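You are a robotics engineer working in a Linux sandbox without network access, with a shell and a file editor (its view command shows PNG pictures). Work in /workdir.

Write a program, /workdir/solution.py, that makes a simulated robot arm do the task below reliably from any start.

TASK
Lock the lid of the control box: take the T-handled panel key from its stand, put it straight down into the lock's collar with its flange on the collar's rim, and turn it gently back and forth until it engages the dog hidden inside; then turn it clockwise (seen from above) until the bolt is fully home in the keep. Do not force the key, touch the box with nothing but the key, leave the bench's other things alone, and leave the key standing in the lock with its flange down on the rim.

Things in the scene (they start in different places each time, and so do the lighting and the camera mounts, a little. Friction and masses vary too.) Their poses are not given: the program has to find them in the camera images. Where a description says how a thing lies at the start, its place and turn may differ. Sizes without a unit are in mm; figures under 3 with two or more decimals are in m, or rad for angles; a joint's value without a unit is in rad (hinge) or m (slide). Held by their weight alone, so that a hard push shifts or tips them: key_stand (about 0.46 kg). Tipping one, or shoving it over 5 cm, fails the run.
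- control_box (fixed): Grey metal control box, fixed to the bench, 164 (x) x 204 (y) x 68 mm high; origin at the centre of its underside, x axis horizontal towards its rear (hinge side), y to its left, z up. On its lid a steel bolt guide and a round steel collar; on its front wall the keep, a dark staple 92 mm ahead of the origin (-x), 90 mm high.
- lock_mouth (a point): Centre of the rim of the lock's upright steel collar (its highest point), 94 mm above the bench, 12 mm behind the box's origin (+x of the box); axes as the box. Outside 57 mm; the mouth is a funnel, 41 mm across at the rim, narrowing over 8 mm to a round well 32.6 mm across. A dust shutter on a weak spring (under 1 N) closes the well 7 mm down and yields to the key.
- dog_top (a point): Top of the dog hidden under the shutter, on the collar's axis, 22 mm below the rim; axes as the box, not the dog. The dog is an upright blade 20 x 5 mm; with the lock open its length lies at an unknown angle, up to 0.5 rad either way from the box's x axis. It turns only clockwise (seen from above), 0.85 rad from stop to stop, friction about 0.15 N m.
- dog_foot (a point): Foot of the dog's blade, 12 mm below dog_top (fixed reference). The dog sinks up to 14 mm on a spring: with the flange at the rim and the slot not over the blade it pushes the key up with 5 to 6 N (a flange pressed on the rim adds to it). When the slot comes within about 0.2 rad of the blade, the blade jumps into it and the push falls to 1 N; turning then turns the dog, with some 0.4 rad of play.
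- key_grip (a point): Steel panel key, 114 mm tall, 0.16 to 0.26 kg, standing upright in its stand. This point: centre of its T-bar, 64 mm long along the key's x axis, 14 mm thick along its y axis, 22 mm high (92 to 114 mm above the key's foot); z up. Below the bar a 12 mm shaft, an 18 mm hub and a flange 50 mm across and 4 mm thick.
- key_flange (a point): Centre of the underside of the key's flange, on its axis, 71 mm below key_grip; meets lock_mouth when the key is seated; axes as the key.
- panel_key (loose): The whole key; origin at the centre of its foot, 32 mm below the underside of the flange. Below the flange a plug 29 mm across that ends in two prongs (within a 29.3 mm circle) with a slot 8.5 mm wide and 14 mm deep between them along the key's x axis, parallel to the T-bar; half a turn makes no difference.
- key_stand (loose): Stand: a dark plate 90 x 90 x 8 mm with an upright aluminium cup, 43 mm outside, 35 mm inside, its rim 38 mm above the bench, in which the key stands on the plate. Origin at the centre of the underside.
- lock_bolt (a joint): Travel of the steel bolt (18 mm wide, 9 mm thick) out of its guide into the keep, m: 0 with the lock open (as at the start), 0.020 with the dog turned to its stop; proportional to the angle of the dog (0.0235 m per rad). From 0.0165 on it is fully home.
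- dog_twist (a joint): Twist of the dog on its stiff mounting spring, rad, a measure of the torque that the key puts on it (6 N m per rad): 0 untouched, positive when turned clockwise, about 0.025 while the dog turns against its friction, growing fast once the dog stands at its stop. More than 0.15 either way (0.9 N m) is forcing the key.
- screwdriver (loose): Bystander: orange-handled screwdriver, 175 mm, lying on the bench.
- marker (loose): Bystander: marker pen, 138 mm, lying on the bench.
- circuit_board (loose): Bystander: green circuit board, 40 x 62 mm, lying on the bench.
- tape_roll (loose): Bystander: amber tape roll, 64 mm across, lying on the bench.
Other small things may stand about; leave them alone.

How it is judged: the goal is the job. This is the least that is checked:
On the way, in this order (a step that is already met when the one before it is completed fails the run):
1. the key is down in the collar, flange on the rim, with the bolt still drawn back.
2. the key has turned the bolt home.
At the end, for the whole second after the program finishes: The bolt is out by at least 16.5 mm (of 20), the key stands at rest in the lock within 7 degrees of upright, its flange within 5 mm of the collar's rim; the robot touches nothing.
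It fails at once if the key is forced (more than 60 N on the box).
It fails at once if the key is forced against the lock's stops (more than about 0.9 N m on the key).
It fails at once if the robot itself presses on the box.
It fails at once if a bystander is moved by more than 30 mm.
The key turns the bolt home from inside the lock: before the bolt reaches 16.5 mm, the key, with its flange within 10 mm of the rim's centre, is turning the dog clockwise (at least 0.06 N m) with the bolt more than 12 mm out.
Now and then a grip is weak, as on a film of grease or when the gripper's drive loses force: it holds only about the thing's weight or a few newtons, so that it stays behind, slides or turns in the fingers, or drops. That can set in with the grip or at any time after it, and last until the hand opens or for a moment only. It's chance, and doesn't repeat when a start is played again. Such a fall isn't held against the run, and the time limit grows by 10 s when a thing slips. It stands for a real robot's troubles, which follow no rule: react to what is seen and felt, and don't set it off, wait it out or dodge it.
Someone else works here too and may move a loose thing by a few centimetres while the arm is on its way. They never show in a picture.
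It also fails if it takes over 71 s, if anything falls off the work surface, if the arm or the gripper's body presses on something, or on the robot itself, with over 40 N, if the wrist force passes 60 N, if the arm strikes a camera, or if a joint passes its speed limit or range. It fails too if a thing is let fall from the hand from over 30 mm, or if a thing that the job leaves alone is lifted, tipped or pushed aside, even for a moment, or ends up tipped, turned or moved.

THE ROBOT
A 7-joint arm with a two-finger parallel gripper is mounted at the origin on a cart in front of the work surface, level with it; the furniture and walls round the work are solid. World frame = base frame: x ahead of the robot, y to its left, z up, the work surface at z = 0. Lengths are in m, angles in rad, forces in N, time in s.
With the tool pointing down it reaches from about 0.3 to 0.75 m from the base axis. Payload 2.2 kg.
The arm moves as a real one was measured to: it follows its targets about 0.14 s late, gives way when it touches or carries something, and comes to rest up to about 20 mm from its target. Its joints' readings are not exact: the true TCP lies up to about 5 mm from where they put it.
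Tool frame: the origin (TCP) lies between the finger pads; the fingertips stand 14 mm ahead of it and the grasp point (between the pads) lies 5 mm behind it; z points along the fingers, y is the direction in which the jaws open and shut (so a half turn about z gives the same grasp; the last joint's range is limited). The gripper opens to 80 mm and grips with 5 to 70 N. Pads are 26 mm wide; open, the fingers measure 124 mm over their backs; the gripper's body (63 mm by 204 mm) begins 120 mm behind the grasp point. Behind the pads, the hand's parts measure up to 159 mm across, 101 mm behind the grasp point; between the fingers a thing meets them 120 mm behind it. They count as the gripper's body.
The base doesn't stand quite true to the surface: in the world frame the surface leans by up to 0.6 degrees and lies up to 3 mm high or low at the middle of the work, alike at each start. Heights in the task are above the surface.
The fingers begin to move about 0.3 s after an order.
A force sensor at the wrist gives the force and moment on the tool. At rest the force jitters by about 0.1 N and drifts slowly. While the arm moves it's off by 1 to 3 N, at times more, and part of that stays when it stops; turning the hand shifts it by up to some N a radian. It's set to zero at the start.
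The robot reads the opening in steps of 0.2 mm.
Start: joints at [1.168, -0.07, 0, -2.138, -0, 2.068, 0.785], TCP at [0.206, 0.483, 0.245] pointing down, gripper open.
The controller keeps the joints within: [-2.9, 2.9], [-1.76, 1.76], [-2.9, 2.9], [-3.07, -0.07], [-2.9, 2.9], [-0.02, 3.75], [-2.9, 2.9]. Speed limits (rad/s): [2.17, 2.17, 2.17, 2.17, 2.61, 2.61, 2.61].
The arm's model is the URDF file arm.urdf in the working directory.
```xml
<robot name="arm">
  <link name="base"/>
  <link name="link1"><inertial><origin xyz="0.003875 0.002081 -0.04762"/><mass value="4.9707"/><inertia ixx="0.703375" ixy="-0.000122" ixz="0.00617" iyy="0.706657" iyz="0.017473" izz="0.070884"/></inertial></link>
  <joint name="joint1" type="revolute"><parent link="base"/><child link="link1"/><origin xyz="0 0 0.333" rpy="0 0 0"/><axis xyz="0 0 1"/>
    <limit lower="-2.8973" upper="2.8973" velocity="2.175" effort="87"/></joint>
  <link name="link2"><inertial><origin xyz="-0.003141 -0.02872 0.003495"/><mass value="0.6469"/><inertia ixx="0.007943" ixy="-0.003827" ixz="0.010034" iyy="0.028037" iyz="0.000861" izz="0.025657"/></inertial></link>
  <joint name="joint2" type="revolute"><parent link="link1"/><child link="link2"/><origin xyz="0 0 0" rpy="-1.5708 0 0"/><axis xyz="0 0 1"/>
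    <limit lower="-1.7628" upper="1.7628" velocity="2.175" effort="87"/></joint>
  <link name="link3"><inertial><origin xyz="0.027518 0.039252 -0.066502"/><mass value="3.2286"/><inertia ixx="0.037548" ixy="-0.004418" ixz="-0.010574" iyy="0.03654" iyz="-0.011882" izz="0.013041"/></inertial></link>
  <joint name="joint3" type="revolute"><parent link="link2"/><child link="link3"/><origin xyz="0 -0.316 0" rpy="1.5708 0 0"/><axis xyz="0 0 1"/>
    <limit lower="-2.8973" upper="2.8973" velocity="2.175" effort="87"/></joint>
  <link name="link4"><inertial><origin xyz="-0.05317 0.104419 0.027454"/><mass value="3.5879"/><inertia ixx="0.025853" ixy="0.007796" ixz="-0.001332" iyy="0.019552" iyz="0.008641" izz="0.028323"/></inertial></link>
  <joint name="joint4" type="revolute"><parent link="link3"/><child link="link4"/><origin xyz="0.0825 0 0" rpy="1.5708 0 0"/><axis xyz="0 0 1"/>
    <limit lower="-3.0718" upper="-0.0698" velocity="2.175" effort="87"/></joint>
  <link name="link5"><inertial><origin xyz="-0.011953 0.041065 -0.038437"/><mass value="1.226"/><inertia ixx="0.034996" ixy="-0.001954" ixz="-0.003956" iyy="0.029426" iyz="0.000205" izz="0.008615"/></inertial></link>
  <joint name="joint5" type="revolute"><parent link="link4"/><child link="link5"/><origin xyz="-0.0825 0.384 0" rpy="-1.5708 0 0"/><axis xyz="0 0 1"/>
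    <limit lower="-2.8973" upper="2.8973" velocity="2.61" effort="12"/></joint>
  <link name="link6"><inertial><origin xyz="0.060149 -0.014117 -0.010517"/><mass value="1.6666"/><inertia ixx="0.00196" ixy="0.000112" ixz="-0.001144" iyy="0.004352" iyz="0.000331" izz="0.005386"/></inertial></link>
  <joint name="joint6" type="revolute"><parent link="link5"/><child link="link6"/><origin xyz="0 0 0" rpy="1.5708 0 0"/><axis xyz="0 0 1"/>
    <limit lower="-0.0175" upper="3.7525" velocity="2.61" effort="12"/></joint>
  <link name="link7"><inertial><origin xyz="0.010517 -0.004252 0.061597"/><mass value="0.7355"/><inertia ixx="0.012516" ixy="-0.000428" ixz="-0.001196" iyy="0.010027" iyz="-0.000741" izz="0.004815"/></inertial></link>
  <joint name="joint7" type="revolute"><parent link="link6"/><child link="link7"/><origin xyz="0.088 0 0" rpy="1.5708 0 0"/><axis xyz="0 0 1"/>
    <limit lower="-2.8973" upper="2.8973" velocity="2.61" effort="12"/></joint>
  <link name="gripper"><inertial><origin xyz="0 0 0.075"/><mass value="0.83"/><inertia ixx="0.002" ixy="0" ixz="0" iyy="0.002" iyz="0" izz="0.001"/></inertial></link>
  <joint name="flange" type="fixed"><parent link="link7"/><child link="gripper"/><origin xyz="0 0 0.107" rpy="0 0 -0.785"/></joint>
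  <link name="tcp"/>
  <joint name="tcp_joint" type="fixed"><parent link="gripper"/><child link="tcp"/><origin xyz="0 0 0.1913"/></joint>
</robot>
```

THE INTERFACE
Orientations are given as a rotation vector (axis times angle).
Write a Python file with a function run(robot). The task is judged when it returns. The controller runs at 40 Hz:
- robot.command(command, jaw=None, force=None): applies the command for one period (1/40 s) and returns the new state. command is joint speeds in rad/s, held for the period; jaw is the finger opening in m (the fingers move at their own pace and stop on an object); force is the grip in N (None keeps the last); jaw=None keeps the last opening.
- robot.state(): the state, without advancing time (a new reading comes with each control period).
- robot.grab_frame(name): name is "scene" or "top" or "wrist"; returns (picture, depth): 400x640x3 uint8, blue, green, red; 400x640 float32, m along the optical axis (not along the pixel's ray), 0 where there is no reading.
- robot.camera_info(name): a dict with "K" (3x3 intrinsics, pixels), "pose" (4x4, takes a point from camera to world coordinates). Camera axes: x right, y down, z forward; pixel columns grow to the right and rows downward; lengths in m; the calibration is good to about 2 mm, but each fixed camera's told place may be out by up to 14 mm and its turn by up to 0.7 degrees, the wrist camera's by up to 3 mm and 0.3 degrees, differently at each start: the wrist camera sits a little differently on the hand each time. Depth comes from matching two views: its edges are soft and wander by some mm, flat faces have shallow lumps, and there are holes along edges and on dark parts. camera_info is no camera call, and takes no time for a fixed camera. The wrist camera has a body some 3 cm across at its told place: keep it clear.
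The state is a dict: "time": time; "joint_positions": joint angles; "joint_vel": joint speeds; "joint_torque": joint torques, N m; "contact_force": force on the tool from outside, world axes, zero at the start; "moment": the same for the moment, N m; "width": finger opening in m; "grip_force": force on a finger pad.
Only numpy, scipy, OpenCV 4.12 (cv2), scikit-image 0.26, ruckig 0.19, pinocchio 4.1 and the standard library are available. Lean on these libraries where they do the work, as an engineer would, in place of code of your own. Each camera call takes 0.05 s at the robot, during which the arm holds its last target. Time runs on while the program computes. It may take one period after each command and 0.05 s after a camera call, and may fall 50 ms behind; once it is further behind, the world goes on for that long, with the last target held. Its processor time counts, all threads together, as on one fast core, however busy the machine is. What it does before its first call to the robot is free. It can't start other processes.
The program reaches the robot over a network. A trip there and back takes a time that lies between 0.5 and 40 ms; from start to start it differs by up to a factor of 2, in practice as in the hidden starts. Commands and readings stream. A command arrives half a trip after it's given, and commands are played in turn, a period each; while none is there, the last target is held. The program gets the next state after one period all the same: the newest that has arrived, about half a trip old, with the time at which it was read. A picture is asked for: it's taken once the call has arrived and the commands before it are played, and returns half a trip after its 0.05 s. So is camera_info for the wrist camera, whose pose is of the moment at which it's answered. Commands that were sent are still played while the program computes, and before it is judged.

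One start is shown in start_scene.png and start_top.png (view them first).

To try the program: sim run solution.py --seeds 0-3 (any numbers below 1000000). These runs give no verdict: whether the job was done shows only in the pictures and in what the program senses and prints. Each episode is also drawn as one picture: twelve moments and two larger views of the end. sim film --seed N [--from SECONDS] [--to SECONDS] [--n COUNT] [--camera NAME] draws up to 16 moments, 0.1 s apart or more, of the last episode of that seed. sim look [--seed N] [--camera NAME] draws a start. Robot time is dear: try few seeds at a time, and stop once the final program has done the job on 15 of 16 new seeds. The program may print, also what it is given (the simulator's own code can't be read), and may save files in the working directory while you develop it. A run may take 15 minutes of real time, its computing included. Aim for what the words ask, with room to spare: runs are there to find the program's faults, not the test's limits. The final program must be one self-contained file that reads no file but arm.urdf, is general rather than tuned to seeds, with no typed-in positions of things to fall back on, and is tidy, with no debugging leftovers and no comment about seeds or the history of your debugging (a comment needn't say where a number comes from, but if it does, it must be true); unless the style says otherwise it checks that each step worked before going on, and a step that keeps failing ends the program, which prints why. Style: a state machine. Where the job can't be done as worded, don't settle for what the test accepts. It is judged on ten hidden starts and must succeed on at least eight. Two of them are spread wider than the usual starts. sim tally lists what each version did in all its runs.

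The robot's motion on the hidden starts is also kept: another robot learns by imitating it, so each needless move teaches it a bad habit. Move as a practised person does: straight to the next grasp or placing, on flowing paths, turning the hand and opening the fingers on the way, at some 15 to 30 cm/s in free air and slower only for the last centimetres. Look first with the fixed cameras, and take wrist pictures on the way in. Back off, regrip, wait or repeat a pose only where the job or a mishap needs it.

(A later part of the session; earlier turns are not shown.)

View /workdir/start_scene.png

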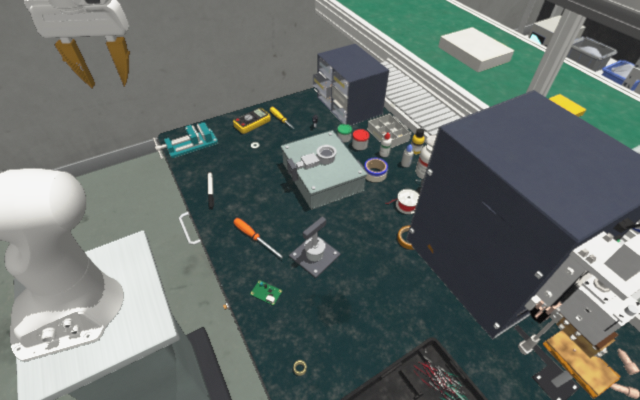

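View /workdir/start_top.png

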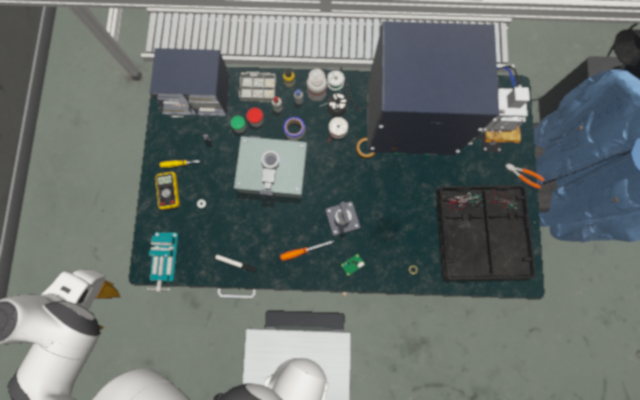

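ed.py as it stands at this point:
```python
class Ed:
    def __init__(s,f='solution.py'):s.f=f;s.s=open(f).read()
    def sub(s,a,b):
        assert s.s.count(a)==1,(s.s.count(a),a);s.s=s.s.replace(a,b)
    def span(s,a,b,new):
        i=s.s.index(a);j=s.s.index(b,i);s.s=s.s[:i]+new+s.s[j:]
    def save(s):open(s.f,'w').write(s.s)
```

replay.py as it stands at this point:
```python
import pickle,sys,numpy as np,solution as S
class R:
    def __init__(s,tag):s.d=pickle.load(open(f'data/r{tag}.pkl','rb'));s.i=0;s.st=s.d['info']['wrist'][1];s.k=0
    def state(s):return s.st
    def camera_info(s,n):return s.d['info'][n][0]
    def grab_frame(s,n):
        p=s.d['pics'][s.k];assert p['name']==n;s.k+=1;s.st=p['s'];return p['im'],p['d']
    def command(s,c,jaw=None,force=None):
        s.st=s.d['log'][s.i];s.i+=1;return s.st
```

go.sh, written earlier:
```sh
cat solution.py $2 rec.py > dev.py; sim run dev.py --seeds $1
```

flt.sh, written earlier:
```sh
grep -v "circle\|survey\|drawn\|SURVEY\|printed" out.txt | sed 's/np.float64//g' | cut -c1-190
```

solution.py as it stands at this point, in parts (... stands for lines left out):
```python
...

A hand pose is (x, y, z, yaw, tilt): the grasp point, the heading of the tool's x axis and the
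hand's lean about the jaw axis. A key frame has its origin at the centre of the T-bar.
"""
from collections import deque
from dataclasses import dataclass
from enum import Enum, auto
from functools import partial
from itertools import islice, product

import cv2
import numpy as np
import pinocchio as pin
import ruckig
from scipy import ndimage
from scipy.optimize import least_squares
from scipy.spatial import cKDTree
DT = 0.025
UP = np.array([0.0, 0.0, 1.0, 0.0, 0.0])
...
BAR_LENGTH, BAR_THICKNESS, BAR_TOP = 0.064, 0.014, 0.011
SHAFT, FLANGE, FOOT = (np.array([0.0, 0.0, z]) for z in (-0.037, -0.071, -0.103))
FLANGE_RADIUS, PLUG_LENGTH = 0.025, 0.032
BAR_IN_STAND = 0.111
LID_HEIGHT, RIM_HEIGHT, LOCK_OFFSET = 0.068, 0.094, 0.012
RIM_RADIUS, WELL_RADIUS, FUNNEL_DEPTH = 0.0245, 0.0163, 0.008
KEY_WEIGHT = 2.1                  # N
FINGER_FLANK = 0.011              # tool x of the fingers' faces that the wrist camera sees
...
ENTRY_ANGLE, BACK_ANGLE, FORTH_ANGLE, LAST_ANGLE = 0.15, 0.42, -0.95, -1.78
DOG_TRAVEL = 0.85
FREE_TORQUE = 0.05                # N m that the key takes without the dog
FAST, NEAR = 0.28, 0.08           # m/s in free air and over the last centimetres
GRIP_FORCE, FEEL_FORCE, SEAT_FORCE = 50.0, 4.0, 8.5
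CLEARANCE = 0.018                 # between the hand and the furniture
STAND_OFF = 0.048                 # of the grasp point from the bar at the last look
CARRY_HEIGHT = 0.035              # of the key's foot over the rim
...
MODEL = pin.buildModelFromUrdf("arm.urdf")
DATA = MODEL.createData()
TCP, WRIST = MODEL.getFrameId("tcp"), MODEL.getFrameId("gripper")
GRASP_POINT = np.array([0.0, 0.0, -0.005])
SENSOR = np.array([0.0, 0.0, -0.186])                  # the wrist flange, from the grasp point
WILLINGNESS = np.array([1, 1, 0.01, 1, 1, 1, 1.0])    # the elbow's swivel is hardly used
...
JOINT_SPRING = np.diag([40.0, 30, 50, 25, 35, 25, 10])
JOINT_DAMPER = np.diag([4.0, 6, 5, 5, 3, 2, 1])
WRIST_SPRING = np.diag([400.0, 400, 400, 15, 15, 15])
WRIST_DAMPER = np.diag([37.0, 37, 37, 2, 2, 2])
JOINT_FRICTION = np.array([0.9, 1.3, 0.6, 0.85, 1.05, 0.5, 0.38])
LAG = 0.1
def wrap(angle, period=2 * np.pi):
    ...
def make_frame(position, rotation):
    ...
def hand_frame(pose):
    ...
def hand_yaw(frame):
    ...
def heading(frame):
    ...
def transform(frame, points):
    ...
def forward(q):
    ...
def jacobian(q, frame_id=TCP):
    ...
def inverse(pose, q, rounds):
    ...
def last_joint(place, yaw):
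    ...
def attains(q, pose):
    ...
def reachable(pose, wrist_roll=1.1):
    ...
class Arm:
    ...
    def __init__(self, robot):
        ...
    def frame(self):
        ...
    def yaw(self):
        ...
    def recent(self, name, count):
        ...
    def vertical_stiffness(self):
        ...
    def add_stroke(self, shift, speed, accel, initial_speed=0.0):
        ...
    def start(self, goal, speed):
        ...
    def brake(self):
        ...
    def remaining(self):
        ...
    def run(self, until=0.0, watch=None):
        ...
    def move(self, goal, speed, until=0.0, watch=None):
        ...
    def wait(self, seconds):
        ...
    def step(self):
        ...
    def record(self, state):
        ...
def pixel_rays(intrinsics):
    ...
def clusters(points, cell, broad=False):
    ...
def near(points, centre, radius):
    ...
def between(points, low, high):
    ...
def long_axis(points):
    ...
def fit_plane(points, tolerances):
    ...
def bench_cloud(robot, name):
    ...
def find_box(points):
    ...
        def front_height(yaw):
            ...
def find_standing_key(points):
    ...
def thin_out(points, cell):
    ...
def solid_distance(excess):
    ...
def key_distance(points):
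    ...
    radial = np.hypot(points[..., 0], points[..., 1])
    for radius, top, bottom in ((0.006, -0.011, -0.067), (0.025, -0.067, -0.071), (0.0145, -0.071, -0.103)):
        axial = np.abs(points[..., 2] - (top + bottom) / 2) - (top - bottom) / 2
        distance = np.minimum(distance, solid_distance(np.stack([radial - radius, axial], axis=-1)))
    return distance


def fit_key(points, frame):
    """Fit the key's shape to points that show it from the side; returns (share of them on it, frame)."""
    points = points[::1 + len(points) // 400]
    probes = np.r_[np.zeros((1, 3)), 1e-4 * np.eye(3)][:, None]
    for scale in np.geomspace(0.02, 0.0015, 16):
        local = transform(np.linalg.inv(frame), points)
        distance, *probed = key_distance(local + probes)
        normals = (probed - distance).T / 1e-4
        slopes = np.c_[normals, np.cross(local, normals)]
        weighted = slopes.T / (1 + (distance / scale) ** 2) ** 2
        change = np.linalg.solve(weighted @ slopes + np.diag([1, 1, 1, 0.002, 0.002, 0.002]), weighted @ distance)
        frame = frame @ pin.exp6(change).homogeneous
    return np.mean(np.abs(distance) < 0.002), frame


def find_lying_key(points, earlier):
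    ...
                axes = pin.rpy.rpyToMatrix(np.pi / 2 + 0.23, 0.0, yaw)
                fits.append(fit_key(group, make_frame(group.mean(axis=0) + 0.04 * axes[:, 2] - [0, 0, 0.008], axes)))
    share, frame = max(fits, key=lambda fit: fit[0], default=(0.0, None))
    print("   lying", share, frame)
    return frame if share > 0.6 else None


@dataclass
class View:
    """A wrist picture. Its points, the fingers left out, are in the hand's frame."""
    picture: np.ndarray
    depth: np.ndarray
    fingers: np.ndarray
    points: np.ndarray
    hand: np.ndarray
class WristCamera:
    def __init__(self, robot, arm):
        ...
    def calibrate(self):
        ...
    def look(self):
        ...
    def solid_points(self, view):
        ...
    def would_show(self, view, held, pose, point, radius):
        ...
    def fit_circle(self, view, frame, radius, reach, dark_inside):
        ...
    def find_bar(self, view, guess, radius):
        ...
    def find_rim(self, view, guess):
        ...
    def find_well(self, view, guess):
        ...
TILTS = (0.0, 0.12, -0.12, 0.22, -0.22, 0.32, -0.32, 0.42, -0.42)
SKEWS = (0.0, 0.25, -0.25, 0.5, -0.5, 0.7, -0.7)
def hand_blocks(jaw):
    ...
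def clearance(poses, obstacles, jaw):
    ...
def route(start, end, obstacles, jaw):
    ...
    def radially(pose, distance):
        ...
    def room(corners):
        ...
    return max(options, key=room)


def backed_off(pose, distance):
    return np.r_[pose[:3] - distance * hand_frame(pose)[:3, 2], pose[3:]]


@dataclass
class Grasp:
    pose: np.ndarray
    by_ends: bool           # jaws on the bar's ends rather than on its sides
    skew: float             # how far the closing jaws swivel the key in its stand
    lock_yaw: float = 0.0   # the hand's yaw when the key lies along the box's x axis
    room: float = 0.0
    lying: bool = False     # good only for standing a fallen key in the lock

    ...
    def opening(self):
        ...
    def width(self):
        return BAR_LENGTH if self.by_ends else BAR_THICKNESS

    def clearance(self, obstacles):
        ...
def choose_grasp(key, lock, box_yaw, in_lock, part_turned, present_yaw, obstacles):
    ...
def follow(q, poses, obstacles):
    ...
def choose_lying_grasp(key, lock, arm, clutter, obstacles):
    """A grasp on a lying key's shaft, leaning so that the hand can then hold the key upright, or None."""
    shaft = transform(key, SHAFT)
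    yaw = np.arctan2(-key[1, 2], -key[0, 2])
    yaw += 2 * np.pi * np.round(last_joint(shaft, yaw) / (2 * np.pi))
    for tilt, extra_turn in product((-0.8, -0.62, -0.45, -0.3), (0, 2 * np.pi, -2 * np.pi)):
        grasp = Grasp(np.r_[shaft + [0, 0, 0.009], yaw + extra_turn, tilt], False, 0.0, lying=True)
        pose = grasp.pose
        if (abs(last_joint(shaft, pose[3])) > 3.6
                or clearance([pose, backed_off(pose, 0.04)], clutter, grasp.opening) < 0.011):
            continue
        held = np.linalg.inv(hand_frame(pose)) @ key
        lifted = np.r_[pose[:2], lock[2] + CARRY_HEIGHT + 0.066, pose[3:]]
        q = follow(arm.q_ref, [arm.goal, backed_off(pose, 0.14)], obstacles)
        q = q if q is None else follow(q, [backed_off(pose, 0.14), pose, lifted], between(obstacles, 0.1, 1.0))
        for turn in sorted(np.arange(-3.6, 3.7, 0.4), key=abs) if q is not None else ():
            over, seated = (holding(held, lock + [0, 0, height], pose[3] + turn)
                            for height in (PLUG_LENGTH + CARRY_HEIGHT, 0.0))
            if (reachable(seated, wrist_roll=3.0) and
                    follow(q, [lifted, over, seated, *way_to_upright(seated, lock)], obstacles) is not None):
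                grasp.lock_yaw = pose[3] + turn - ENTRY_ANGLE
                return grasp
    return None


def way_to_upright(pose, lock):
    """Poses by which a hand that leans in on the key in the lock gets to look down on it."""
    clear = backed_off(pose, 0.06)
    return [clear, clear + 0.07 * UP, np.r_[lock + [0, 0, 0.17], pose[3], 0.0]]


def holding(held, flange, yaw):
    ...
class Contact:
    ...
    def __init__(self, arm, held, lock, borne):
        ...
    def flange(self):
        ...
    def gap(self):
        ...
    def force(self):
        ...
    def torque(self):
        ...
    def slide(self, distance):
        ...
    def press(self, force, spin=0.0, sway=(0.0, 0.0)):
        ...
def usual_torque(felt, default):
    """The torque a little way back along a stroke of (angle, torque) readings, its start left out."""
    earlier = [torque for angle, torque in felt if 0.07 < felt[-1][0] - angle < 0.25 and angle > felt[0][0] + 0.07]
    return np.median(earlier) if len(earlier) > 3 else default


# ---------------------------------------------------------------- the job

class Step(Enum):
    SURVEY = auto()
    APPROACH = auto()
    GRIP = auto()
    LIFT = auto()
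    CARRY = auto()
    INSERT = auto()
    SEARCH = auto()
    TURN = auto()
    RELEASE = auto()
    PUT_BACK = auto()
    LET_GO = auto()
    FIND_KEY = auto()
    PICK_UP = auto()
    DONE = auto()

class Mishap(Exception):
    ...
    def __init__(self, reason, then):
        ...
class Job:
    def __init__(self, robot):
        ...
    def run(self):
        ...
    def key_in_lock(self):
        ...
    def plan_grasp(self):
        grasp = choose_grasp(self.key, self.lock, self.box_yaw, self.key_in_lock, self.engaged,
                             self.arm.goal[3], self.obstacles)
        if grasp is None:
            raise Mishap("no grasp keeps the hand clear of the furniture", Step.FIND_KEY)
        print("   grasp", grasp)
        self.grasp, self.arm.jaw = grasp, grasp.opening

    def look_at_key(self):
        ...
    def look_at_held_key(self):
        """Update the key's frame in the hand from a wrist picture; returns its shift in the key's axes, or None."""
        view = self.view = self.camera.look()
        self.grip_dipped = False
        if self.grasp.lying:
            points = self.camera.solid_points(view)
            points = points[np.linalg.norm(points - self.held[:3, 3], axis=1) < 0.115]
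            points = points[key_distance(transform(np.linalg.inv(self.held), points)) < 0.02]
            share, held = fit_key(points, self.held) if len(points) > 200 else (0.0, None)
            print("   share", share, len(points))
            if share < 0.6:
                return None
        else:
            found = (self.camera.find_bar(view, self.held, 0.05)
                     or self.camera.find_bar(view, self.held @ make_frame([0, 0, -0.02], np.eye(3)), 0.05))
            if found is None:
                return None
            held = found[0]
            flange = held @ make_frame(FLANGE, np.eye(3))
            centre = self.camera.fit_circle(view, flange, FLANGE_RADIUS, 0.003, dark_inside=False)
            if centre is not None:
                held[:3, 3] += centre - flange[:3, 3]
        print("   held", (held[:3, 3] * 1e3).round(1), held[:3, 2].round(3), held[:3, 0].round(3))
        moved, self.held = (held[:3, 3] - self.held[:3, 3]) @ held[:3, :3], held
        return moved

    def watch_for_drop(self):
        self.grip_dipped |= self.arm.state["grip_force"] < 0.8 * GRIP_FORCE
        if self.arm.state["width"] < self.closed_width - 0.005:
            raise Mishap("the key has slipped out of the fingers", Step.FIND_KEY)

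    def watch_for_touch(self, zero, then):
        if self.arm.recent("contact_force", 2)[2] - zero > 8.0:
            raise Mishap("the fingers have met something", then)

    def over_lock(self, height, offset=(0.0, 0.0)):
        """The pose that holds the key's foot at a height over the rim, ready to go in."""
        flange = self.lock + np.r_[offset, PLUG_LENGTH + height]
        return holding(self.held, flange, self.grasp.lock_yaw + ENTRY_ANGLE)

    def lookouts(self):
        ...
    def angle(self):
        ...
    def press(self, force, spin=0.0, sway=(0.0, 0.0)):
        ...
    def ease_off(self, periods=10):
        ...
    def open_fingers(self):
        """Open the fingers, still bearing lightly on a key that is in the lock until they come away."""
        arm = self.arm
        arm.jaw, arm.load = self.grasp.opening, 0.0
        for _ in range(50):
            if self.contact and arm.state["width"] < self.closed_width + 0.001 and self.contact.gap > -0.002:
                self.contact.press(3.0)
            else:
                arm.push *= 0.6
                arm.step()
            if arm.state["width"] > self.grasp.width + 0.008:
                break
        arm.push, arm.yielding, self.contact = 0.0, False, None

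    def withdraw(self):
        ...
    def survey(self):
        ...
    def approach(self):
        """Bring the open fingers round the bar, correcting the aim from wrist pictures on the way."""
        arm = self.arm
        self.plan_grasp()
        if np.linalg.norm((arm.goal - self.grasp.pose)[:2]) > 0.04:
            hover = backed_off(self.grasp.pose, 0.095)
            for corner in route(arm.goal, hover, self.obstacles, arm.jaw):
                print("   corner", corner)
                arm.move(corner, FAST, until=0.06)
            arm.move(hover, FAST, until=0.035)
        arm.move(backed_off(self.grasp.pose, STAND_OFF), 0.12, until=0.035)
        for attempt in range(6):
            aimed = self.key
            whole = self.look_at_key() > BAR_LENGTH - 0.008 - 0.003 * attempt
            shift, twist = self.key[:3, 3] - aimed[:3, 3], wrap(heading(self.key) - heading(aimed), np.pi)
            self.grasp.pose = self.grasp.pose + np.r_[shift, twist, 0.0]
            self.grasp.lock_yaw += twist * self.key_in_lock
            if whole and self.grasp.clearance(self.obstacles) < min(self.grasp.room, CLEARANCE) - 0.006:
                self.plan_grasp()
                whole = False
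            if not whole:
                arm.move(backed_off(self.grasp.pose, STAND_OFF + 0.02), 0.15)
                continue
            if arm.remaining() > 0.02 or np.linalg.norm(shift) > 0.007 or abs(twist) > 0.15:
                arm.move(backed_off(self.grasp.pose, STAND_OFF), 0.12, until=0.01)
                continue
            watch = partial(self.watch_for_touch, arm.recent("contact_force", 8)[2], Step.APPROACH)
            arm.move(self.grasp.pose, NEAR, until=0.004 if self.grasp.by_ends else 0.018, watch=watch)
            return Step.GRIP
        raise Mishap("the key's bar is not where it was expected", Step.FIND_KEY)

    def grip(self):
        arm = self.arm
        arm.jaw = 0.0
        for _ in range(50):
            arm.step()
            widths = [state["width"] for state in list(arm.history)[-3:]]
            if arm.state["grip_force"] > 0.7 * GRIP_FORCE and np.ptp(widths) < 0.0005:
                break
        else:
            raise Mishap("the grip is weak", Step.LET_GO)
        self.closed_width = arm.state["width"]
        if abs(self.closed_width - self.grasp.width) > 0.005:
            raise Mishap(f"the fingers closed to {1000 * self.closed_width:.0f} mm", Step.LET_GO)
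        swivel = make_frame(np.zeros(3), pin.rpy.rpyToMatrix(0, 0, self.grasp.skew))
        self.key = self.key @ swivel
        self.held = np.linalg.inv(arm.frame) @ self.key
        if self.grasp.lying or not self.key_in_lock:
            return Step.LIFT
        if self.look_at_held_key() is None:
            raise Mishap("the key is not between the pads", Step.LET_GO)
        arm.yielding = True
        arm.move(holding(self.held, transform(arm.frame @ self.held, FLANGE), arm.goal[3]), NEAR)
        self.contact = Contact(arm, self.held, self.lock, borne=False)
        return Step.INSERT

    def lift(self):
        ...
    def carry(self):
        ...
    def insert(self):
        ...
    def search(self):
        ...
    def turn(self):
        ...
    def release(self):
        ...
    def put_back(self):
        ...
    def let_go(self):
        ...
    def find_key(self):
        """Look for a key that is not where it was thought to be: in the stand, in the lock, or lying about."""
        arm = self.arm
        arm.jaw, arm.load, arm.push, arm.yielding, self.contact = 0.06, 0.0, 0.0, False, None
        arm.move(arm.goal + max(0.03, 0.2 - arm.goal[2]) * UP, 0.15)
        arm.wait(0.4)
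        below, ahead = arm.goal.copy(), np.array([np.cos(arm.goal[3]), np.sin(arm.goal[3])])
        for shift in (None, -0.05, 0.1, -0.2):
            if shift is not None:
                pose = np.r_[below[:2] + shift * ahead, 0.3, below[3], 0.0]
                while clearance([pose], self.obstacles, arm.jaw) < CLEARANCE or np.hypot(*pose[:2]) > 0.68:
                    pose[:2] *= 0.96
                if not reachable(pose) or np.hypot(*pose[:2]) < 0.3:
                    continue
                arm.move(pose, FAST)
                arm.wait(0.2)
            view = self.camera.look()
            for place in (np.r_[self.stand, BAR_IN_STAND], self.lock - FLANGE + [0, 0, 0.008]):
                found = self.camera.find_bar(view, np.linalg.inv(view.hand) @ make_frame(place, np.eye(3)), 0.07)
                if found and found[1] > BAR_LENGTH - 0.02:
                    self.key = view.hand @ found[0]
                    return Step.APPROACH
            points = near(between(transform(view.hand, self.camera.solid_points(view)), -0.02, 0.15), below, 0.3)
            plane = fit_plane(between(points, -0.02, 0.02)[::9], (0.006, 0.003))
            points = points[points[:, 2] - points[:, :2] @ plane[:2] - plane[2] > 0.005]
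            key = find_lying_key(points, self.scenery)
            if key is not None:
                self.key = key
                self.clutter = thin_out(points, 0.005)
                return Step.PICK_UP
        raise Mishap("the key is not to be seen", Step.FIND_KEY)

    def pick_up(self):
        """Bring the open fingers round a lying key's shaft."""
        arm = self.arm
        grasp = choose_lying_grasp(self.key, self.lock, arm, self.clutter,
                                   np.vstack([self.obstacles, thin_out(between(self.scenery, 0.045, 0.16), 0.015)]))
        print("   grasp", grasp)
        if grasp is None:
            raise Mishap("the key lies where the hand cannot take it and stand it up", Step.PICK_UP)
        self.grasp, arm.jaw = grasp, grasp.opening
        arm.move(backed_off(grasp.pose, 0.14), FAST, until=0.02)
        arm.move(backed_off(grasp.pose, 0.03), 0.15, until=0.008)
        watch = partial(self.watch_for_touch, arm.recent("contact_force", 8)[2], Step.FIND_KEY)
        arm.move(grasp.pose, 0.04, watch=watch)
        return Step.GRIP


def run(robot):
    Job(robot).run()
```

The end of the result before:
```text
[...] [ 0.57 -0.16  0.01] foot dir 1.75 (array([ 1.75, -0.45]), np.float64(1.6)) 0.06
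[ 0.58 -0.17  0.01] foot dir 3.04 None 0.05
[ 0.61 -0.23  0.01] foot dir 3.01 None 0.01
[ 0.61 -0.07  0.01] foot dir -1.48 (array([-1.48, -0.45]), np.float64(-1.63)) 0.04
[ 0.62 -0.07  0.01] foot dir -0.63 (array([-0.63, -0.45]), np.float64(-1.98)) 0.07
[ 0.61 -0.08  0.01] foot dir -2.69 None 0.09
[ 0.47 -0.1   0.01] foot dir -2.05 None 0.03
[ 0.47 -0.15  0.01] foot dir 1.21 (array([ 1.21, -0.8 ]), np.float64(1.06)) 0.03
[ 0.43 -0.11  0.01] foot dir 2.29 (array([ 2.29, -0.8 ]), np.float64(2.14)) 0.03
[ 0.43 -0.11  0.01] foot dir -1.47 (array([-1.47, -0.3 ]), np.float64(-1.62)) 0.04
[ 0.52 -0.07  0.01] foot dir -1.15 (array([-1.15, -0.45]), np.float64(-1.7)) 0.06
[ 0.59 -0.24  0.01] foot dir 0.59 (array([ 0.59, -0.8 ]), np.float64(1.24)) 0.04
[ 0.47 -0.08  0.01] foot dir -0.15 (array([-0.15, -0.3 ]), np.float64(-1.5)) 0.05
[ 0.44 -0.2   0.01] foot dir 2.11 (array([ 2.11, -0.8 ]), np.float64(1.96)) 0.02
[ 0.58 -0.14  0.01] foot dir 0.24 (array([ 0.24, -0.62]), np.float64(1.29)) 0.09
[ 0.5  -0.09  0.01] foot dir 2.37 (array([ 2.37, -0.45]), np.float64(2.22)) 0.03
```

```bash
cd /workdir; python3 - <<'E'
from ed import Ed
e=Ed()
e.sub("    lying: bool = False     # good only for standing a fallen key in the lock\n","    lying: bool = False     # on the shaft of a fallen key: leaning to stand it up, or upright to move it\n")
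e.sub("def way_to_upright(",'''def choose_moving_grasp(key, arm, clutter, obstacles):
    """An upright grasp on a lying key's shaft, or None."""
    shaft, yaw = transform(key, SHAFT), np.arctan2(-key[1, 2], -key[0, 2])
    for yaw in sorted(yaw + np.pi * np.arange(-2, 3), key=lambda yaw: abs(last_joint(shaft, yaw)))[:2]:
        grasp = Grasp(np.r_[shaft + [0, 0, 0.005], yaw, 0.0], False, 0.0, lying=True)
        if (reachable(grasp.pose) and grasp.clearance(obstacles) > 0.01
                and clearance([grasp.pose], clutter, grasp.opening) > 0.011):
            return grasp
    return None


def free_spot(scenery):
    """The emptiest place on the bench that is in easy reach."""
    spots = np.array([[reach * np.cos(bearing), reach * np.sin(bearing)]
                      for reach, bearing in product(np.linspace(0.42, 0.6, 7), np.linspace(-0.7, 0.7, 25))])
    return spots[cKDTree(thin_out(scenery, 0.01)[:, :2]).query(spots)[0].argmax()]


def way_to_upright(''')
e.sub("    PICK_UP = auto()\n","    PICK_UP = auto()\n    LAY_DOWN = auto()\n")
e.sub('''        print("   grasp", grasp)
        if grasp is None:
            raise Mishap("the key lies where the hand cannot take it and stand it up", Step.PICK_UP)''','''        grasp = grasp or choose_moving_grasp(self.key, arm, self.clutter, self.obstacles)
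        print("   grasp", grasp)
        if grasp is None:
            raise Mishap("the key lies where the fingers cannot take it", Step.FIND_KEY)''')
e.sub("        if self.grasp.lying or not self.key_in_lock:\n","        if self.grasp.lying and self.grasp.pose[4] == 0:\n            return Step.LAY_DOWN\n        if self.grasp.lying or not self.key_in_lock:\n")
e.sub('''        return Step.GRIP


def run(''','''        return Step.GRIP

    def lay_down(self):
        """Move a key that lies awkwardly to a free place, pointing so that it can be stood up from there."""
        arm, watch, spot = self.arm, self.watch_for_drop, free_spot(self.scenery)
        turn = np.arctan2(spot[1], spot[0]) + 1.3 - np.arctan2(-self.key[1, 2], -self.key[0, 2])
        lowest = min(transform(self.key, FLANGE)[2] - FLANGE_RADIUS, self.key[2, 3] - BAR_TOP)
        yaw = arm.goal[3] + turn
        down = np.r_[spot, arm.goal[2] - lowest + 0.008, yaw + 2 * np.pi * np.round(last_joint(spot, yaw) / (2 * np.pi)), 0.0]
        arm.load = KEY_WEIGHT
        arm.move(np.r_[arm.goal[:2], 0.16, arm.goal[3:]], 0.2, until=0.03, watch=watch)
        arm.move(np.r_[spot, 0.16, down[3:]], FAST, until=0.02, watch=watch)
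        arm.move(down + 0.015 * UP, 0.2, until=0.01, watch=watch)
        zero = arm.recent("contact_force", 8)[2]
        arm.start(down - 0.012 * UP, 0.03)
        while arm.strokes and arm.recent("contact_force", 2)[2] - zero < 4.0:
            arm.step()
        arm.brake()
        return Step.LET_GO


def run(''')
e.save()
E
sh go.sh 1,12,10,13 drop.py > out.txt; sh flt.sh
```

```text
seed 1: ran (30.14 s, 0.67 s of it while the program computed)
  peaks (forces smoothed over 0.04 s; joint_speed as a share of its limit): {'wrist_N': 3.02, 'joint_speed': 0.73}
      0.2 s  APPROACH
       grasp Grasp(pose=array([ 0.47782369, -0.31398834,  0.111     ,  0.31916591,  0.        ]), by_ends=False, skew=0.0, lock_yaw=(0.5162470195405937), room=(1.0), lying=False)
       key [ 0.4862 -0.3188  0.1104] -2.827 [0.001 0.   ] 0.0595 [0. 0. 0.]
       key [ 0.4858 -0.319   0.1104] -2.839 [0.002 0.001] 0.0603 [0. 0. 0.]
      4.4 s  GRIP
      5.2 s  LIFT
       held [ 0.4 -0.2 -1.4] [ 0.004  0.    -1.   ] [-1.    -0.006 -0.004]
      5.6 s  CARRY
       lookout [ 0.007 -0.045] []
      6.7 s  CARRY failed: the key has slipped out of the fingers
      6.7 s  FIND_KEY
       lying 0.98 [[-0.99905684 -0.01970793 -0.03869157  0.50241669]
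     [-0.04207586  0.21926618  0.97475739 -0.05224328]
     [-0.01072669  0.97546601 -0.21988861  0.00641484]
     [ 0.          0.          0.          1.        ]]
      7.7 s  PICK_UP
       grasp Grasp(pose=array([ 0.50384828, -0.0883093 ,  0.02355072, -1.53112361, -0.3       ]), by_ends=False, skew=0.0, lock_yaw=(-1.6811236126739657), room=0.0, lying=True)
     11.3 s  GRIP
     12.0 s  GRIP failed: the fingers closed to 8 mm
     12.0 s  LET_GO
     13.0 s  FIND_KEY
       lying 0.9824561403508771 [[-0.99819458 -0.03107392 -0.05140025  0.50216326]
     [-0.05687877  0.2140992   0.97515452 -0.05008707]
     [-0.01929712  0.97631754 -0.21548011  0.00678805]
     [ 0.          0.          0.          1.        ]]
     14.6 s  PICK_UP
       grasp Grasp(pose=array([ 0.50406507, -0.08616778,  0.02376081, -1.51813521, -0.3       ]), by_ends=False, skew=0.0, lock_yaw=(-1.6681352140290355), room=0.0, lying=True)
     16.9 s  GRIP
     17.6 s  GRIP failed: the fingers closed to 5 mm
     17.6 s  LET_GO
     18.6 s  FIND_KEY
       lying 0.9721362229102167 [[-0.99877135 -0.01687639 -0.04659377  0.50276794]
     [-0.04915629  0.21822125  0.97466053 -0.04982089]
     [-0.006281    0.97575339 -0.21878271  0.00652468]
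     [ 0.          0.          0.          1.        ]]
     20.2 s  PICK_UP
       grasp Grasp(pose=array([ 0.50449191, -0.08588333,  0.02361965, -1.52302756, -0.3       ]), by_ends=False, skew=0.0, lock_yaw=(-1.6730275646584465), room=0.0, lying=True)
     22.5 s  GRIP
     23.2 s  GRIP failed: the fingers closed to 5 mm
     23.2 s  LET_GO
     24.2 s  FIND_KEY
       lying 0.9818731117824774 [[-0.99779321 -0.02641695 -0.06091675  0.50233699]
     [-0.06520564  0.21675676  0.97404555 -0.05053507]
     [-0.01252719  0.97586815 -0.21800096  0.00671493]
     [ 0.          0.          0.          1.        ]]
     25.8 s  PICK_UP
       grasp Grasp(pose=array([ 0.50459091, -0.08657476,  0.02378097, -1.50833773, -0.3       ]), by_ends=False, skew=0.0, lock_yaw=(-1.6583377331909184), room=0.0, lying=True)
     28.1 s  GRIP
     28.8 s  GRIP failed: the fingers closed to 5 mm
    Giving up: GRIP keeps failing (the fingers closed to 5 mm).
    log 99105
seed 12: ran (28.65 s, 0.83 s of it while the program computed)
  peaks (forces smoothed over 0.04 s; joint_speed as a share of its limit): {'wrist_N': 3.4, 'joint_speed': 0.53}
      0.2 s  APPROACH
       grasp Grasp(pose=array([ 0.48225799, -0.10734409,  0.111     ,  1.46321888,  0.        ]), by_ends=False, skew=0.0, lock_yaw=(2.7572157505604844), room=(1.0), lying=False)
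       key [ 0.4822 -0.1034  0.1134] 1.436 [0.002 0.011] 0.0602 [0. 0. 0.]
       key [ 0.4824 -0.1032  0.1133] 1.448 [0.001 0.01 ] 0.0602 [0. 0. 0.]
      3.8 s  GRIP
      4.5 s  LIFT
       held [ 0.2 -0.4 -0.4] [ 0.015 -0.001 -1.   ] [1.    0.002 0.015]
      5.0 s  CARRY
       lookout [ 0.012 -0.043] []
      6.0 s  CARRY failed: the key has slipped out of the fingers
      6.0 s  FIND_KEY
       lying 0.9638157894736842 [[-0.83371829  0.08138906  0.54615898  0.58849299]
     [ 0.55083951  0.19171658  0.81229341  0.01759283]
     [-0.03859593  0.97806982 -0.20466993  0.01430636]
     [ 0.          0.          0.          1.        ]]
      7.0 s  PICK_UP
       grasp Grasp(pose=array([ 0.56828511, -0.01246203,  0.02687915,  0.97885797,  0.        ]), by_ends=False, skew=0.0, lock_yaw=0.0, room=0.0, lying=True)
     10.3 s  GRIP
     10.9 s  GRIP failed: the fingers closed to 8 mm
     10.9 s  LET_GO
     11.9 s  FIND_KEY
       lying 0.9415041782729805 [[-0.83499854  0.09136517  0.54261389  0.58743665]
     [ 0.54948508  0.19050313  0.81349536  0.0158395 ]
     [-0.0290445   0.97742568 -0.20927364  0.0135719 ]
     [ 0.          0.          0.          1.        ]]
     13.5 s  PICK_UP
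       grasp Grasp(pose=array([ 0.56735994, -0.01425983,  0.02631502,  0.98255237,  0.        ]), by_ends=False, skew=0.0, lock_yaw=0.0, room=0.0, lying=True)
     15.8 s  GRIP
     16.4 s  GRIP failed: the fingers closed to 8 mm
     16.4 s  LET_GO
     17.4 s  FIND_KEY
       lying 0.9219653179190751 [[-0.83297066  0.09337814  0.54538097  0.58594049]
     [ 0.55262052  0.18984081  0.81152389  0.01217565]
     [-0.02775697  0.97736431 -0.2097345   0.01416263]
     [ 0.          0.          0.          1.        ]]
     18.9 s  PICK_UP
       grasp Grasp(pose=array([ 0.5657614 , -0.01785074,  0.0269228 ,  0.97907916,  0.        ]), by_ends=False, skew=0.0, lock_yaw=0.0, room=0.0, lying=True)
     21.2 s  GRIP
     21.9 s  GRIP failed: the fingers closed to 8 mm
     21.9 s  LET_GO
     22.9 s  FIND_KEY
       lying 0.9304347826086956 [[-0.83383204  0.10400144  0.54213268  0.58546541]
     [ 0.55173675  0.18837502  0.81246625  0.01215713]
     [-0.0176266   0.97657491 -0.21445454  0.01421734]
     [ 0.          0.          0.          1.        ]]
     24.4 s  PICK_UP
       grasp Grasp(pose=array([ 0.5654065 , -0.01790412,  0.02715216,  0.98237758,  0.        ]), by_ends=False, skew=0.0, lock_yaw=0.0, room=0.0, lying=True)
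     26.7 s  GRIP
     27.4 s  GRIP failed: the fingers closed to 8 mm
    Giving up: GRIP keeps failing (the fingers closed to 8 mm).
    log 10052
seed 10: ran (30.96 s, 0.76 s of it while the program computed)
  peaks (forces smoothed over 0.04 s; joint_speed as a share of its limit): {'wrist_N': 3.03, 'joint_speed': 0.56}
      0.2 s  APPROACH
       grasp Grasp(pose=array([ 0.47556561, -0.07733365,  0.111     ,  0.73353549,  0.        ]), by_ends=False, skew=0.0, lock_yaw=(2.7230182987398592), room=(1.0), lying=False)
       key [ 0.4749 -0.0807  0.1084] -2.504 [0.001 0.   ] 0.06 [0. 0. 0.]
       key [ 0.475  -0.0809  0.1085] -2.505 [0.004 0.003] 0.0604 [0. 0. 0.]
      3.7 s  GRIP
      4.5 s  LIFT
       held [ 0.4  0.2 -0.9] [ 0.005  0.    -1.   ] [-1.    -0.007 -0.005]
      4.9 s  CARRY
       lookout [ 0.011 -0.044] []
      5.9 s  CARRY failed: the key has slipped out of the fingers
      5.9 s  FIND_KEY
       lying 0.0 None
       lying 0.8047619047619048 [[-0.1135146   0.14478355 -0.98293039  0.60556844]
     [-0.99309581 -0.04599226  0.107914   -0.10849219]
     [-0.02958302  0.98839387  0.14900472  0.02010457]
     [ 0.          0.          0.          1.        ]]
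      8.0 s  PICK_UP
       grasp None
      8.0 s  PICK_UP failed: the key lies where the fingers cannot take it
      8.0 s  FIND_KEY
       lying 0.7476635514018691 [[-0.1350734   0.14992298 -0.97942753  0.6050439 ]
     [-0.99035265  0.01043095  0.13817677 -0.1060167 ]
     [ 0.03093224  0.98864265  0.14706768  0.02059285]
     [ 0.          0.          0.          1.        ]]
      9.2 s  PICK_UP
       grasp Grasp(pose=array([ 0.64128272, -0.11112924,  0.02015135, -0.14015416,  0.        ]), by_ends=False, skew=0.0, lock_yaw=0.0, room=0.0, lying=True)
     12.5 s  GRIP
     13.2 s  GRIP failed: the fingers closed to 8 mm
     13.2 s  LET_GO
     14.2 s  FIND_KEY
       lying 0.9636363636363636 [[ 0.10546764  0.20486894  0.97309059  0.66981885]
     [ 0.99437231 -0.03158129 -0.1011253  -0.11378203]
     [ 0.01001402  0.97827979 -0.2070468   0.00824607]
     [ 0.          0.          0.          1.        ]]
     15.8 s  PICK_UP
       grasp Grasp(pose=array([ 0.6338145 , -0.11004039,  0.0209068 , -0.10355007,  0.        ]), by_ends=False, skew=0.0, lock_yaw=0.0, room=0.0, lying=True)
     18.0 s  GRIP
     18.7 s  GRIP failed: the fingers closed to 8 mm
     18.7 s  LET_GO
     19.7 s  FIND_KEY
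       lying 0.9810126582278481 [[ 0.14323661  0.20892839  0.96738421  0.66983879]
     [ 0.98967403 -0.02495726 -0.14114689 -0.11710637]
     [-0.00534633  0.97761243 -0.21034579  0.00816223]
     [ 0.          0.          0.          1.        ]]
     21.2 s  PICK_UP
       grasp Grasp(pose=array([ 0.63404557, -0.11188394,  0.02094503, -0.14488338,  0.        ]), by_ends=False, skew=0.0, lock_yaw=0.0, room=0.0, lying=True)
     23.5 s  GRIP
     24.2 s  GRIP failed: the fingers closed to 8 mm
     24.2 s  LET_GO
     25.1 s  FIND_KEY
       lying 0.9883381924198251 [[ 0.1434707   0.20169886  0.96888272  0.66917803]
     [ 0.98965349 -0.03068082 -0.14015937 -0.11716137]
     [ 0.00145613  0.97896693 -0.20401378  0.00834924]
     [ 0.          0.          0.          1.        ]]
     26.7 s  PICK_UP
       grasp Grasp(pose=array([ 0.63332937, -0.11197548,  0.02089775, -0.14366421,  0.        ]), by_ends=False, skew=0.0, lock_yaw=0.0, room=0.0, lying=True)
     29.0 s  GRIP
     29.7 s  GRIP failed: the fingers closed to 8 mm
    Giving up: GRIP keeps failing (the fingers closed to 8 mm).
    log 38463
seed 13: ran (24.46 s, 0.66 s of it while the program computed)
  peaks (forces smoothed over 0.04 s; joint_speed as a share of its limit): {'wrist_N': 12.57, 'joint_speed': 0.73}
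      0.2 s  APPROACH
       grasp Grasp(pose=array([ 0.6561442 , -0.07604057,  0.111     ,  0.31550743,  0.        ]), by_ends=False, skew=0.0, lock_yaw=(0.08358895338469613), room=(0.036077485082364545), lying=
       key [ 0.6554 -0.0744  0.1112] -2.828 [-0.001 -0.   ] 0.0604 [0.0133 0.0018 0.    ]
       key [ 0.6559 -0.0746  0.112 ] -2.822 [-0.002 -0.001] 0.06 [ 0.0004 -0.0001  0.    ]
      4.0 s  GRIP
      4.8 s  LIFT
       held [-1.  -0.  -0.8] [-0.001  0.    -1.   ] [-1.    -0.002  0.001]
      5.2 s  CARRY
       lookout [-0.011 -0.043] []
      6.2 s  CARRY failed: the key has slipped out of the fingers
      6.2 s  FIND_KEY
       lying 0.7379518072289156 [[-0.91574784 -0.01273552 -0.40155162  0.5763556 ]
     [-0.39763799  0.17142878  0.90138571  0.01173745]
     [ 0.05735789  0.9851142  -0.16204966  0.02735194]
     [ 0.          0.          0.          1.        ]]
      7.3 s  PICK_UP
       grasp Grasp(pose=array([ 0.59121301, -0.02161382,  0.04234778, -1.15170545, -0.45      ]), by_ends=False, skew=0.0, lock_yaw=(-1.701705447301269), room=0.0, lying=True)
     10.3 s  PICK_UP failed: the fingers have met something
     10.3 s  FIND_KEY
       lying 0.7730496453900709 [[-0.84378253 -0.04026536 -0.53517263  0.57863184]
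     [-0.53479568  0.14668667  0.83215179  0.00265344]
     [ 0.0449958   0.98836315 -0.14530539  0.02839203]
     [ 0.          0.          0.          1.        ]]
     12.2 s  PICK_UP
       grasp Grasp(pose=array([ 0.59843323, -0.02813618,  0.04276833, -0.99927358, -0.45      ]), by_ends=False, skew=0.0, lock_yaw=(-1.5492735778585787), room=0.0, lying=True)
     14.5 s  PICK_UP failed: the fingers have met something
     14.5 s  FIND_KEY
       lying 0.803921568627451 [[-0.85673221  0.01375194 -0.51557812  0.58529104]
     [-0.50435865  0.18670144  0.84306876  0.00196103]
     [ 0.10785301  0.98232044 -0.15301723  0.02738717]
     [ 0.          0.          0.          1.        ]]
     16.4 s  PICK_UP
       grasp Grasp(pose=array([ 0.60436743, -0.02923251,  0.0420488 , -1.02192793, -0.45      ]), by_ends=False, skew=0.0, lock_yaw=(-1.5719279327499294), room=0.0, lying=True)
     18.7 s  PICK_UP failed: the fingers have met something
     18.7 s  FIND_KEY
       lying 0.7867132867132867 [[-0.82107396 -0.11480242 -0.55915825  0.59017295]
     [-0.56966972  0.10259435  0.81544516 -0.00402678]
     [-0.0362486   0.98807631 -0.14963701  0.02763783]
     [ 0.          0.          0.          1.        ]]
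     20.6 s  PICK_UP
       grasp Grasp(pose=array([ 0.61086181, -0.03419825,  0.0421744 , -0.96972603, -0.45      ]), by_ends=False, skew=0.0, lock_yaw=(-1.5197260287981487), room=0.0, lying=True)
     23.0 s  PICK_UP failed: the fingers have met something
    Giving up: PICK_UP keeps failing (the fingers have met something).
    log 42971
4 run
```

```bash
cd /workdir; python3 - <<'E'
import pickle,cv2,numpy as np
ims=[]
for t,ks in(('42971',(6,7,9)),('38463',(6,7,8))):
    d=pickle.load(open(f'data/r{t}.pkl','rb'));ims.append(np.hstack([d['pics'][k]['im'] for k in ks]))
cv2.imwrite('pics/w.png',np.vstack(ims))
E
```

View /workdir/pics/w.png

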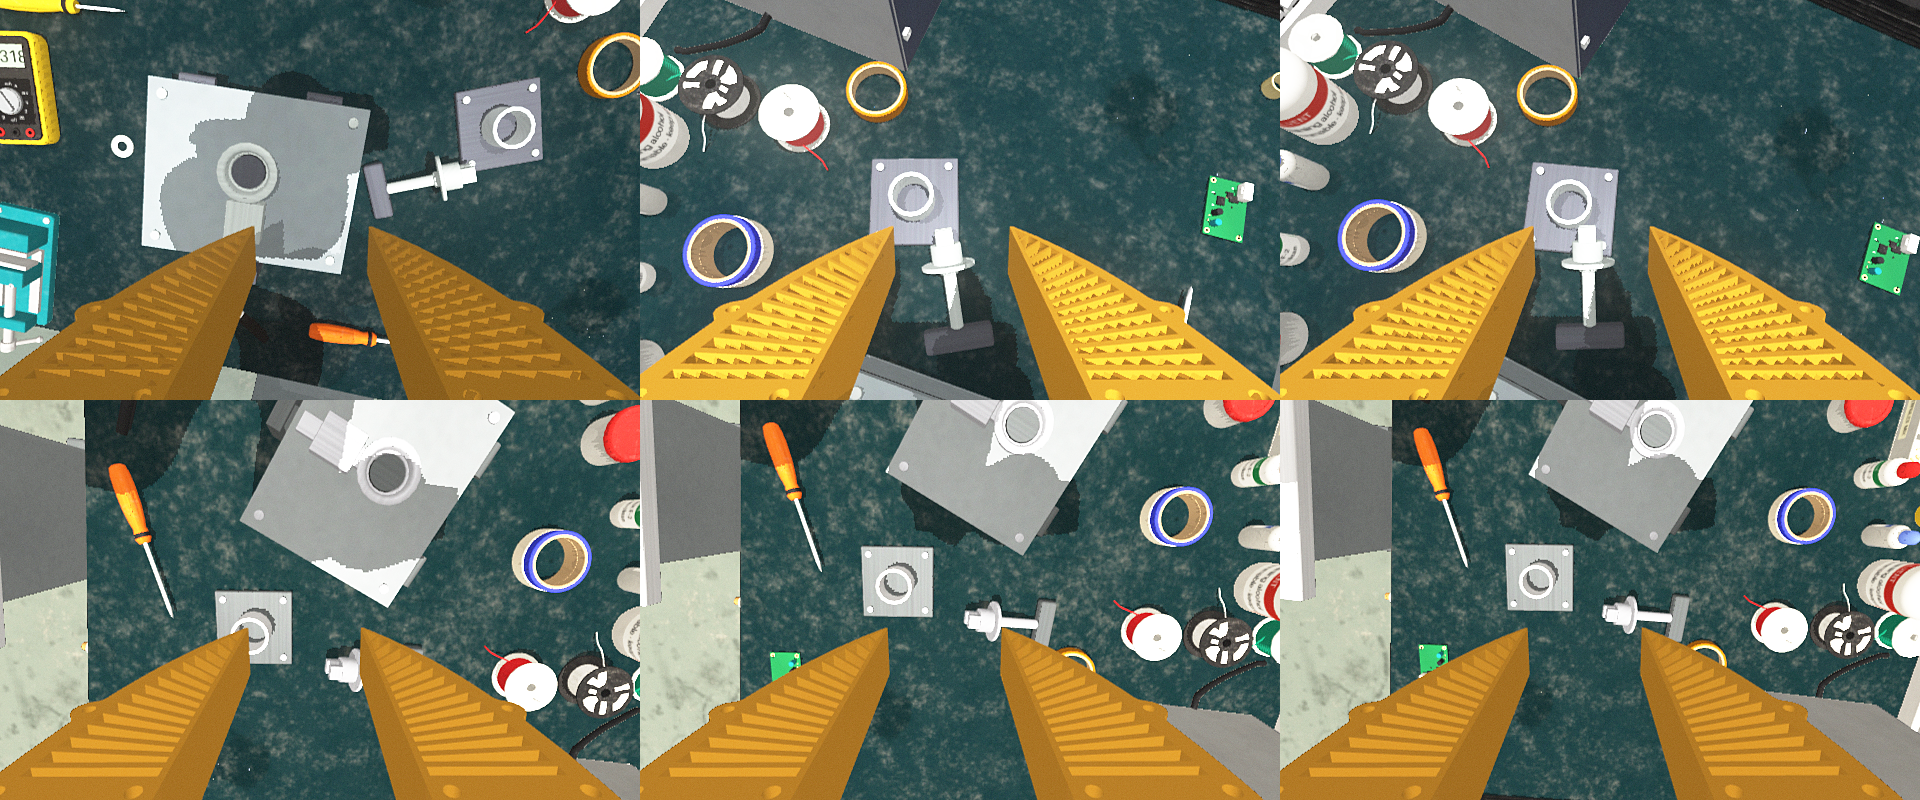

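```bash
cd /workdir; python3 - <<'E'
from ed import Ed
e=Ed()
e.span("def fit_key(","@dataclass\nclass View",'''def fit_key(points, eye, frame):
    """Fit the key's shape to points that show its side from `eye`; returns (share of them on it, frame)."""
    points = points[::1 + len(points) // 400]
    probes = np.r_[np.zeros((1, 3)), 1e-4 * np.eye(3)][:, None]
    for scale in np.geomspace(0.015, 0.0015, 16):
        local = transform(np.linalg.inv(frame), points)
        distance, *probed = key_distance(local + probes)
        normals = (probed - distance).T / 1e-4
        facing = normals @ ((eye - frame[:3, 3]) @ frame[:3, :3]) > -0.05
        slopes = np.c_[normals, np.cross(local, normals)]
        weighted = slopes.T * facing / (1 + (distance / scale) ** 2) ** 2
        change = np.linalg.solve(weighted @ slopes + np.diag([1, 1, 1, 0.002, 0.002, 0.002]), weighted @ distance)
        frame = frame @ pin.exp6(change).homogeneous
    return np.mean(facing & (np.abs(distance) < 0.002)), frame


def find_lying_key(points, eye, earlier):
    """Fit a lying key to what stands out from the points seen earlier; returns (share that fits, frame or None)."""
    known = cKDTree(earlier).query(points, distance_upper_bound=0.014)[0] < np.inf
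    fits = []
    for group in clusters(points[~known], 0.008):
        if len(group) > 250 and 0.04 < np.linalg.norm(np.ptp(group, axis=0)) < 0.2:
            flange = between(group, group[:, 2].max() - 0.008, 1.0).mean(axis=0) - [0, 0, 0.021]
            for yaw in np.arange(12) * np.pi / 6:
                axes = pin.rpy.rpyToMatrix(np.pi / 2 + 0.22, 0.0, yaw)
                fits.append(fit_key(group, eye, make_frame(flange - axes @ FLANGE, axes)))
    return max(fits, key=lambda fit: fit[0], default=(0.0, None))


''')
e.sub("fit_key(points, self.held)","fit_key(points, self.camera.mount[:3, 3], self.held)")
e.sub('''            key = find_lying_key(points, self.scenery)
            if key is not None:
''','''            share, key = find_lying_key(points, (view.hand @ self.camera.mount)[:3, 3], self.scenery)
            print("   lying", share, key)
            if 0.5 < share:
                below[:2] = transform(key, SHAFT)[:2]
            if share > 0.88:
''')
e.sub("if 0.5 < share:","if share > 0.5:")
e.sub("(None, -0.05, 0.1, -0.2)","(None, -0.05, -0.08, 0.1, -0.2)")
e.sub("shaft + [0, 0, 0.009]","shaft + [0, 0, 0.003]");e.sub("shaft + [0, 0, 0.005]","shaft + [0, 0, 0.003]")
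e.sub("        return BAR_LENGTH if self.by_ends else BAR_THICKNESS","        \"\"\"The opening to expect in the grip; the soft pads give way, most of all to the round shaft.\"\"\"\n        return BAR_LENGTH - 0.002 if self.by_ends else 0.008 if self.lying else BAR_THICKNESS - 0.002")
e.sub("self.grasp.width) > 0.005","self.grasp.width) > 0.004");e.sub("self.grasp.width + 0.008","self.grasp.width + 0.011")
e.sub('''        watch = partial(self.watch_for_touch, arm.recent("contact_force", 8)[2], Step.FIND_KEY)
        arm.move(grasp.pose, 0.04, watch=watch)
''','''        self.lower_gently(grasp.pose)
''')
e.sub('''        zero = arm.recent("contact_force", 8)[2]
        arm.start(down - 0.012 * UP, 0.03)
        while arm.strokes and arm.recent("contact_force", 2)[2] - zero < 4.0:
            arm.step()
        arm.brake()
''','''        self.lower_gently(down - 0.012 * UP)
''')
e.span("    def watch_for_touch(","    def over_lock(",'''    def lower_gently(self, goal, speed=0.035, until=0.0, force=4.0):
        """Move to a pose, but stop at a touch from below; returns whether the way was free."""
        arm = self.arm
        zero = arm.recent("contact_force", 8)[2]
        arm.start(goal, speed)
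        while arm.strokes and arm.remaining() > until:
            arm.step()
            if arm.recent("contact_force", 2)[2] - zero > force:
                arm.brake()
                return False
        return True

''')
e.span("            watch = partial(self.watch_for_touch","            return Step.GRIP",'''            if not self.lower_gently(self.grasp.pose, NEAR, until=0.004 if self.grasp.by_ends else 0.018, force=8.0):
                raise Mishap("the fingers have met something", Step.APPROACH)
''')
e.sub("from functools import partial\n","")
e.save()
E
cat > a16.py <<'E'
from replay import *
import io,contextlib,time
np.set_printoptions(precision=3,suppress=True)
for tag in('42971','38463','10052','99105'):
  r=R(tag)
  with contextlib.redirect_stdout(io.StringIO()):j=S.Job(r);j.survey()
  for k in range(6,min(10,len(r.d['pics']))):
    r.k=k;j.arm.state=r.d['pics'][k]['s'];v=j.camera.look();t=time.time()
    P=S.near(S.between(S.transform(v.hand,j.camera.solid_points(v)),-.02,.15),v.hand[:3,3],.3);pl=S.fit_plane(S.between(P,-.02,.02)[::9],(.006,.003));P=P[P[:,2]-P[:,:2]@pl[:2]-pl[2]>.005]
    s,F=S.find_lying_key(P,(v.hand@j.camera.mount)[:3,3],j.scenery);print(tag,k,round(s,2),None if F is None else (F[:3,3],F[:3,2]),round(time.time()-t,2))
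E
python3 a16.py
```

```text
42971 6 0.92 (array([0.557, 0.033, 0.01 ]), array([-0.489,  0.849, -0.199])) 0.15
42971 7 0.86 (array([0.565, 0.027, 0.01 ]), array([-0.511,  0.833, -0.21 ])) 0.13
42971 8 0.8 (array([0.574, 0.019, 0.011]), array([-0.524,  0.827, -0.203])) 0.14
42971 9 0.85 (array([0.57 , 0.015, 0.013]), array([-0.616,  0.77 , -0.166])) 0.21
38463 6 0.95 (array([ 0.504, -0.107,  0.038]), array([-0.989,  0.047,  0.137])) 0.16
38463 7 0.89 (array([ 0.666, -0.111,  0.008]), array([ 0.978,  0.015, -0.207])) 0.15
38463 8 0.98 (array([ 0.668, -0.111,  0.009]), array([ 0.979,  0.013, -0.202])) 0.14
38463 9 0.94 (array([ 0.669, -0.114,  0.008]), array([ 0.973, -0.1  , -0.209])) 0.16
10052 6 0.93 (array([0.589, 0.018, 0.014]), array([ 0.546,  0.813, -0.205])) 0.14
10052 7 0.94 (array([0.588, 0.015, 0.014]), array([ 0.549,  0.809, -0.209])) 0.16
10052 8 0.93 (array([0.586, 0.012, 0.014]), array([ 0.539,  0.816, -0.209])) 0.15
10052 9 0.94 (array([0.586, 0.012, 0.014]), array([ 0.546,  0.81 , -0.213])) 0.15
99105 6 0.95 (array([ 0.505, -0.055,  0.007]), array([-0.003,  0.975, -0.222])) 0.16
99105 7 0.97 (array([ 0.502, -0.051,  0.007]), array([-0.055,  0.975, -0.216])) 0.16
99105 8 0.92 (array([ 0.503, -0.053,  0.007]), array([-0.052,  0.974, -0.219])) 0.14
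99105 9 0.95 (array([ 0.502, -0.052,  0.007]), array([-0.073,  0.973, -0.218])) 0.15
```

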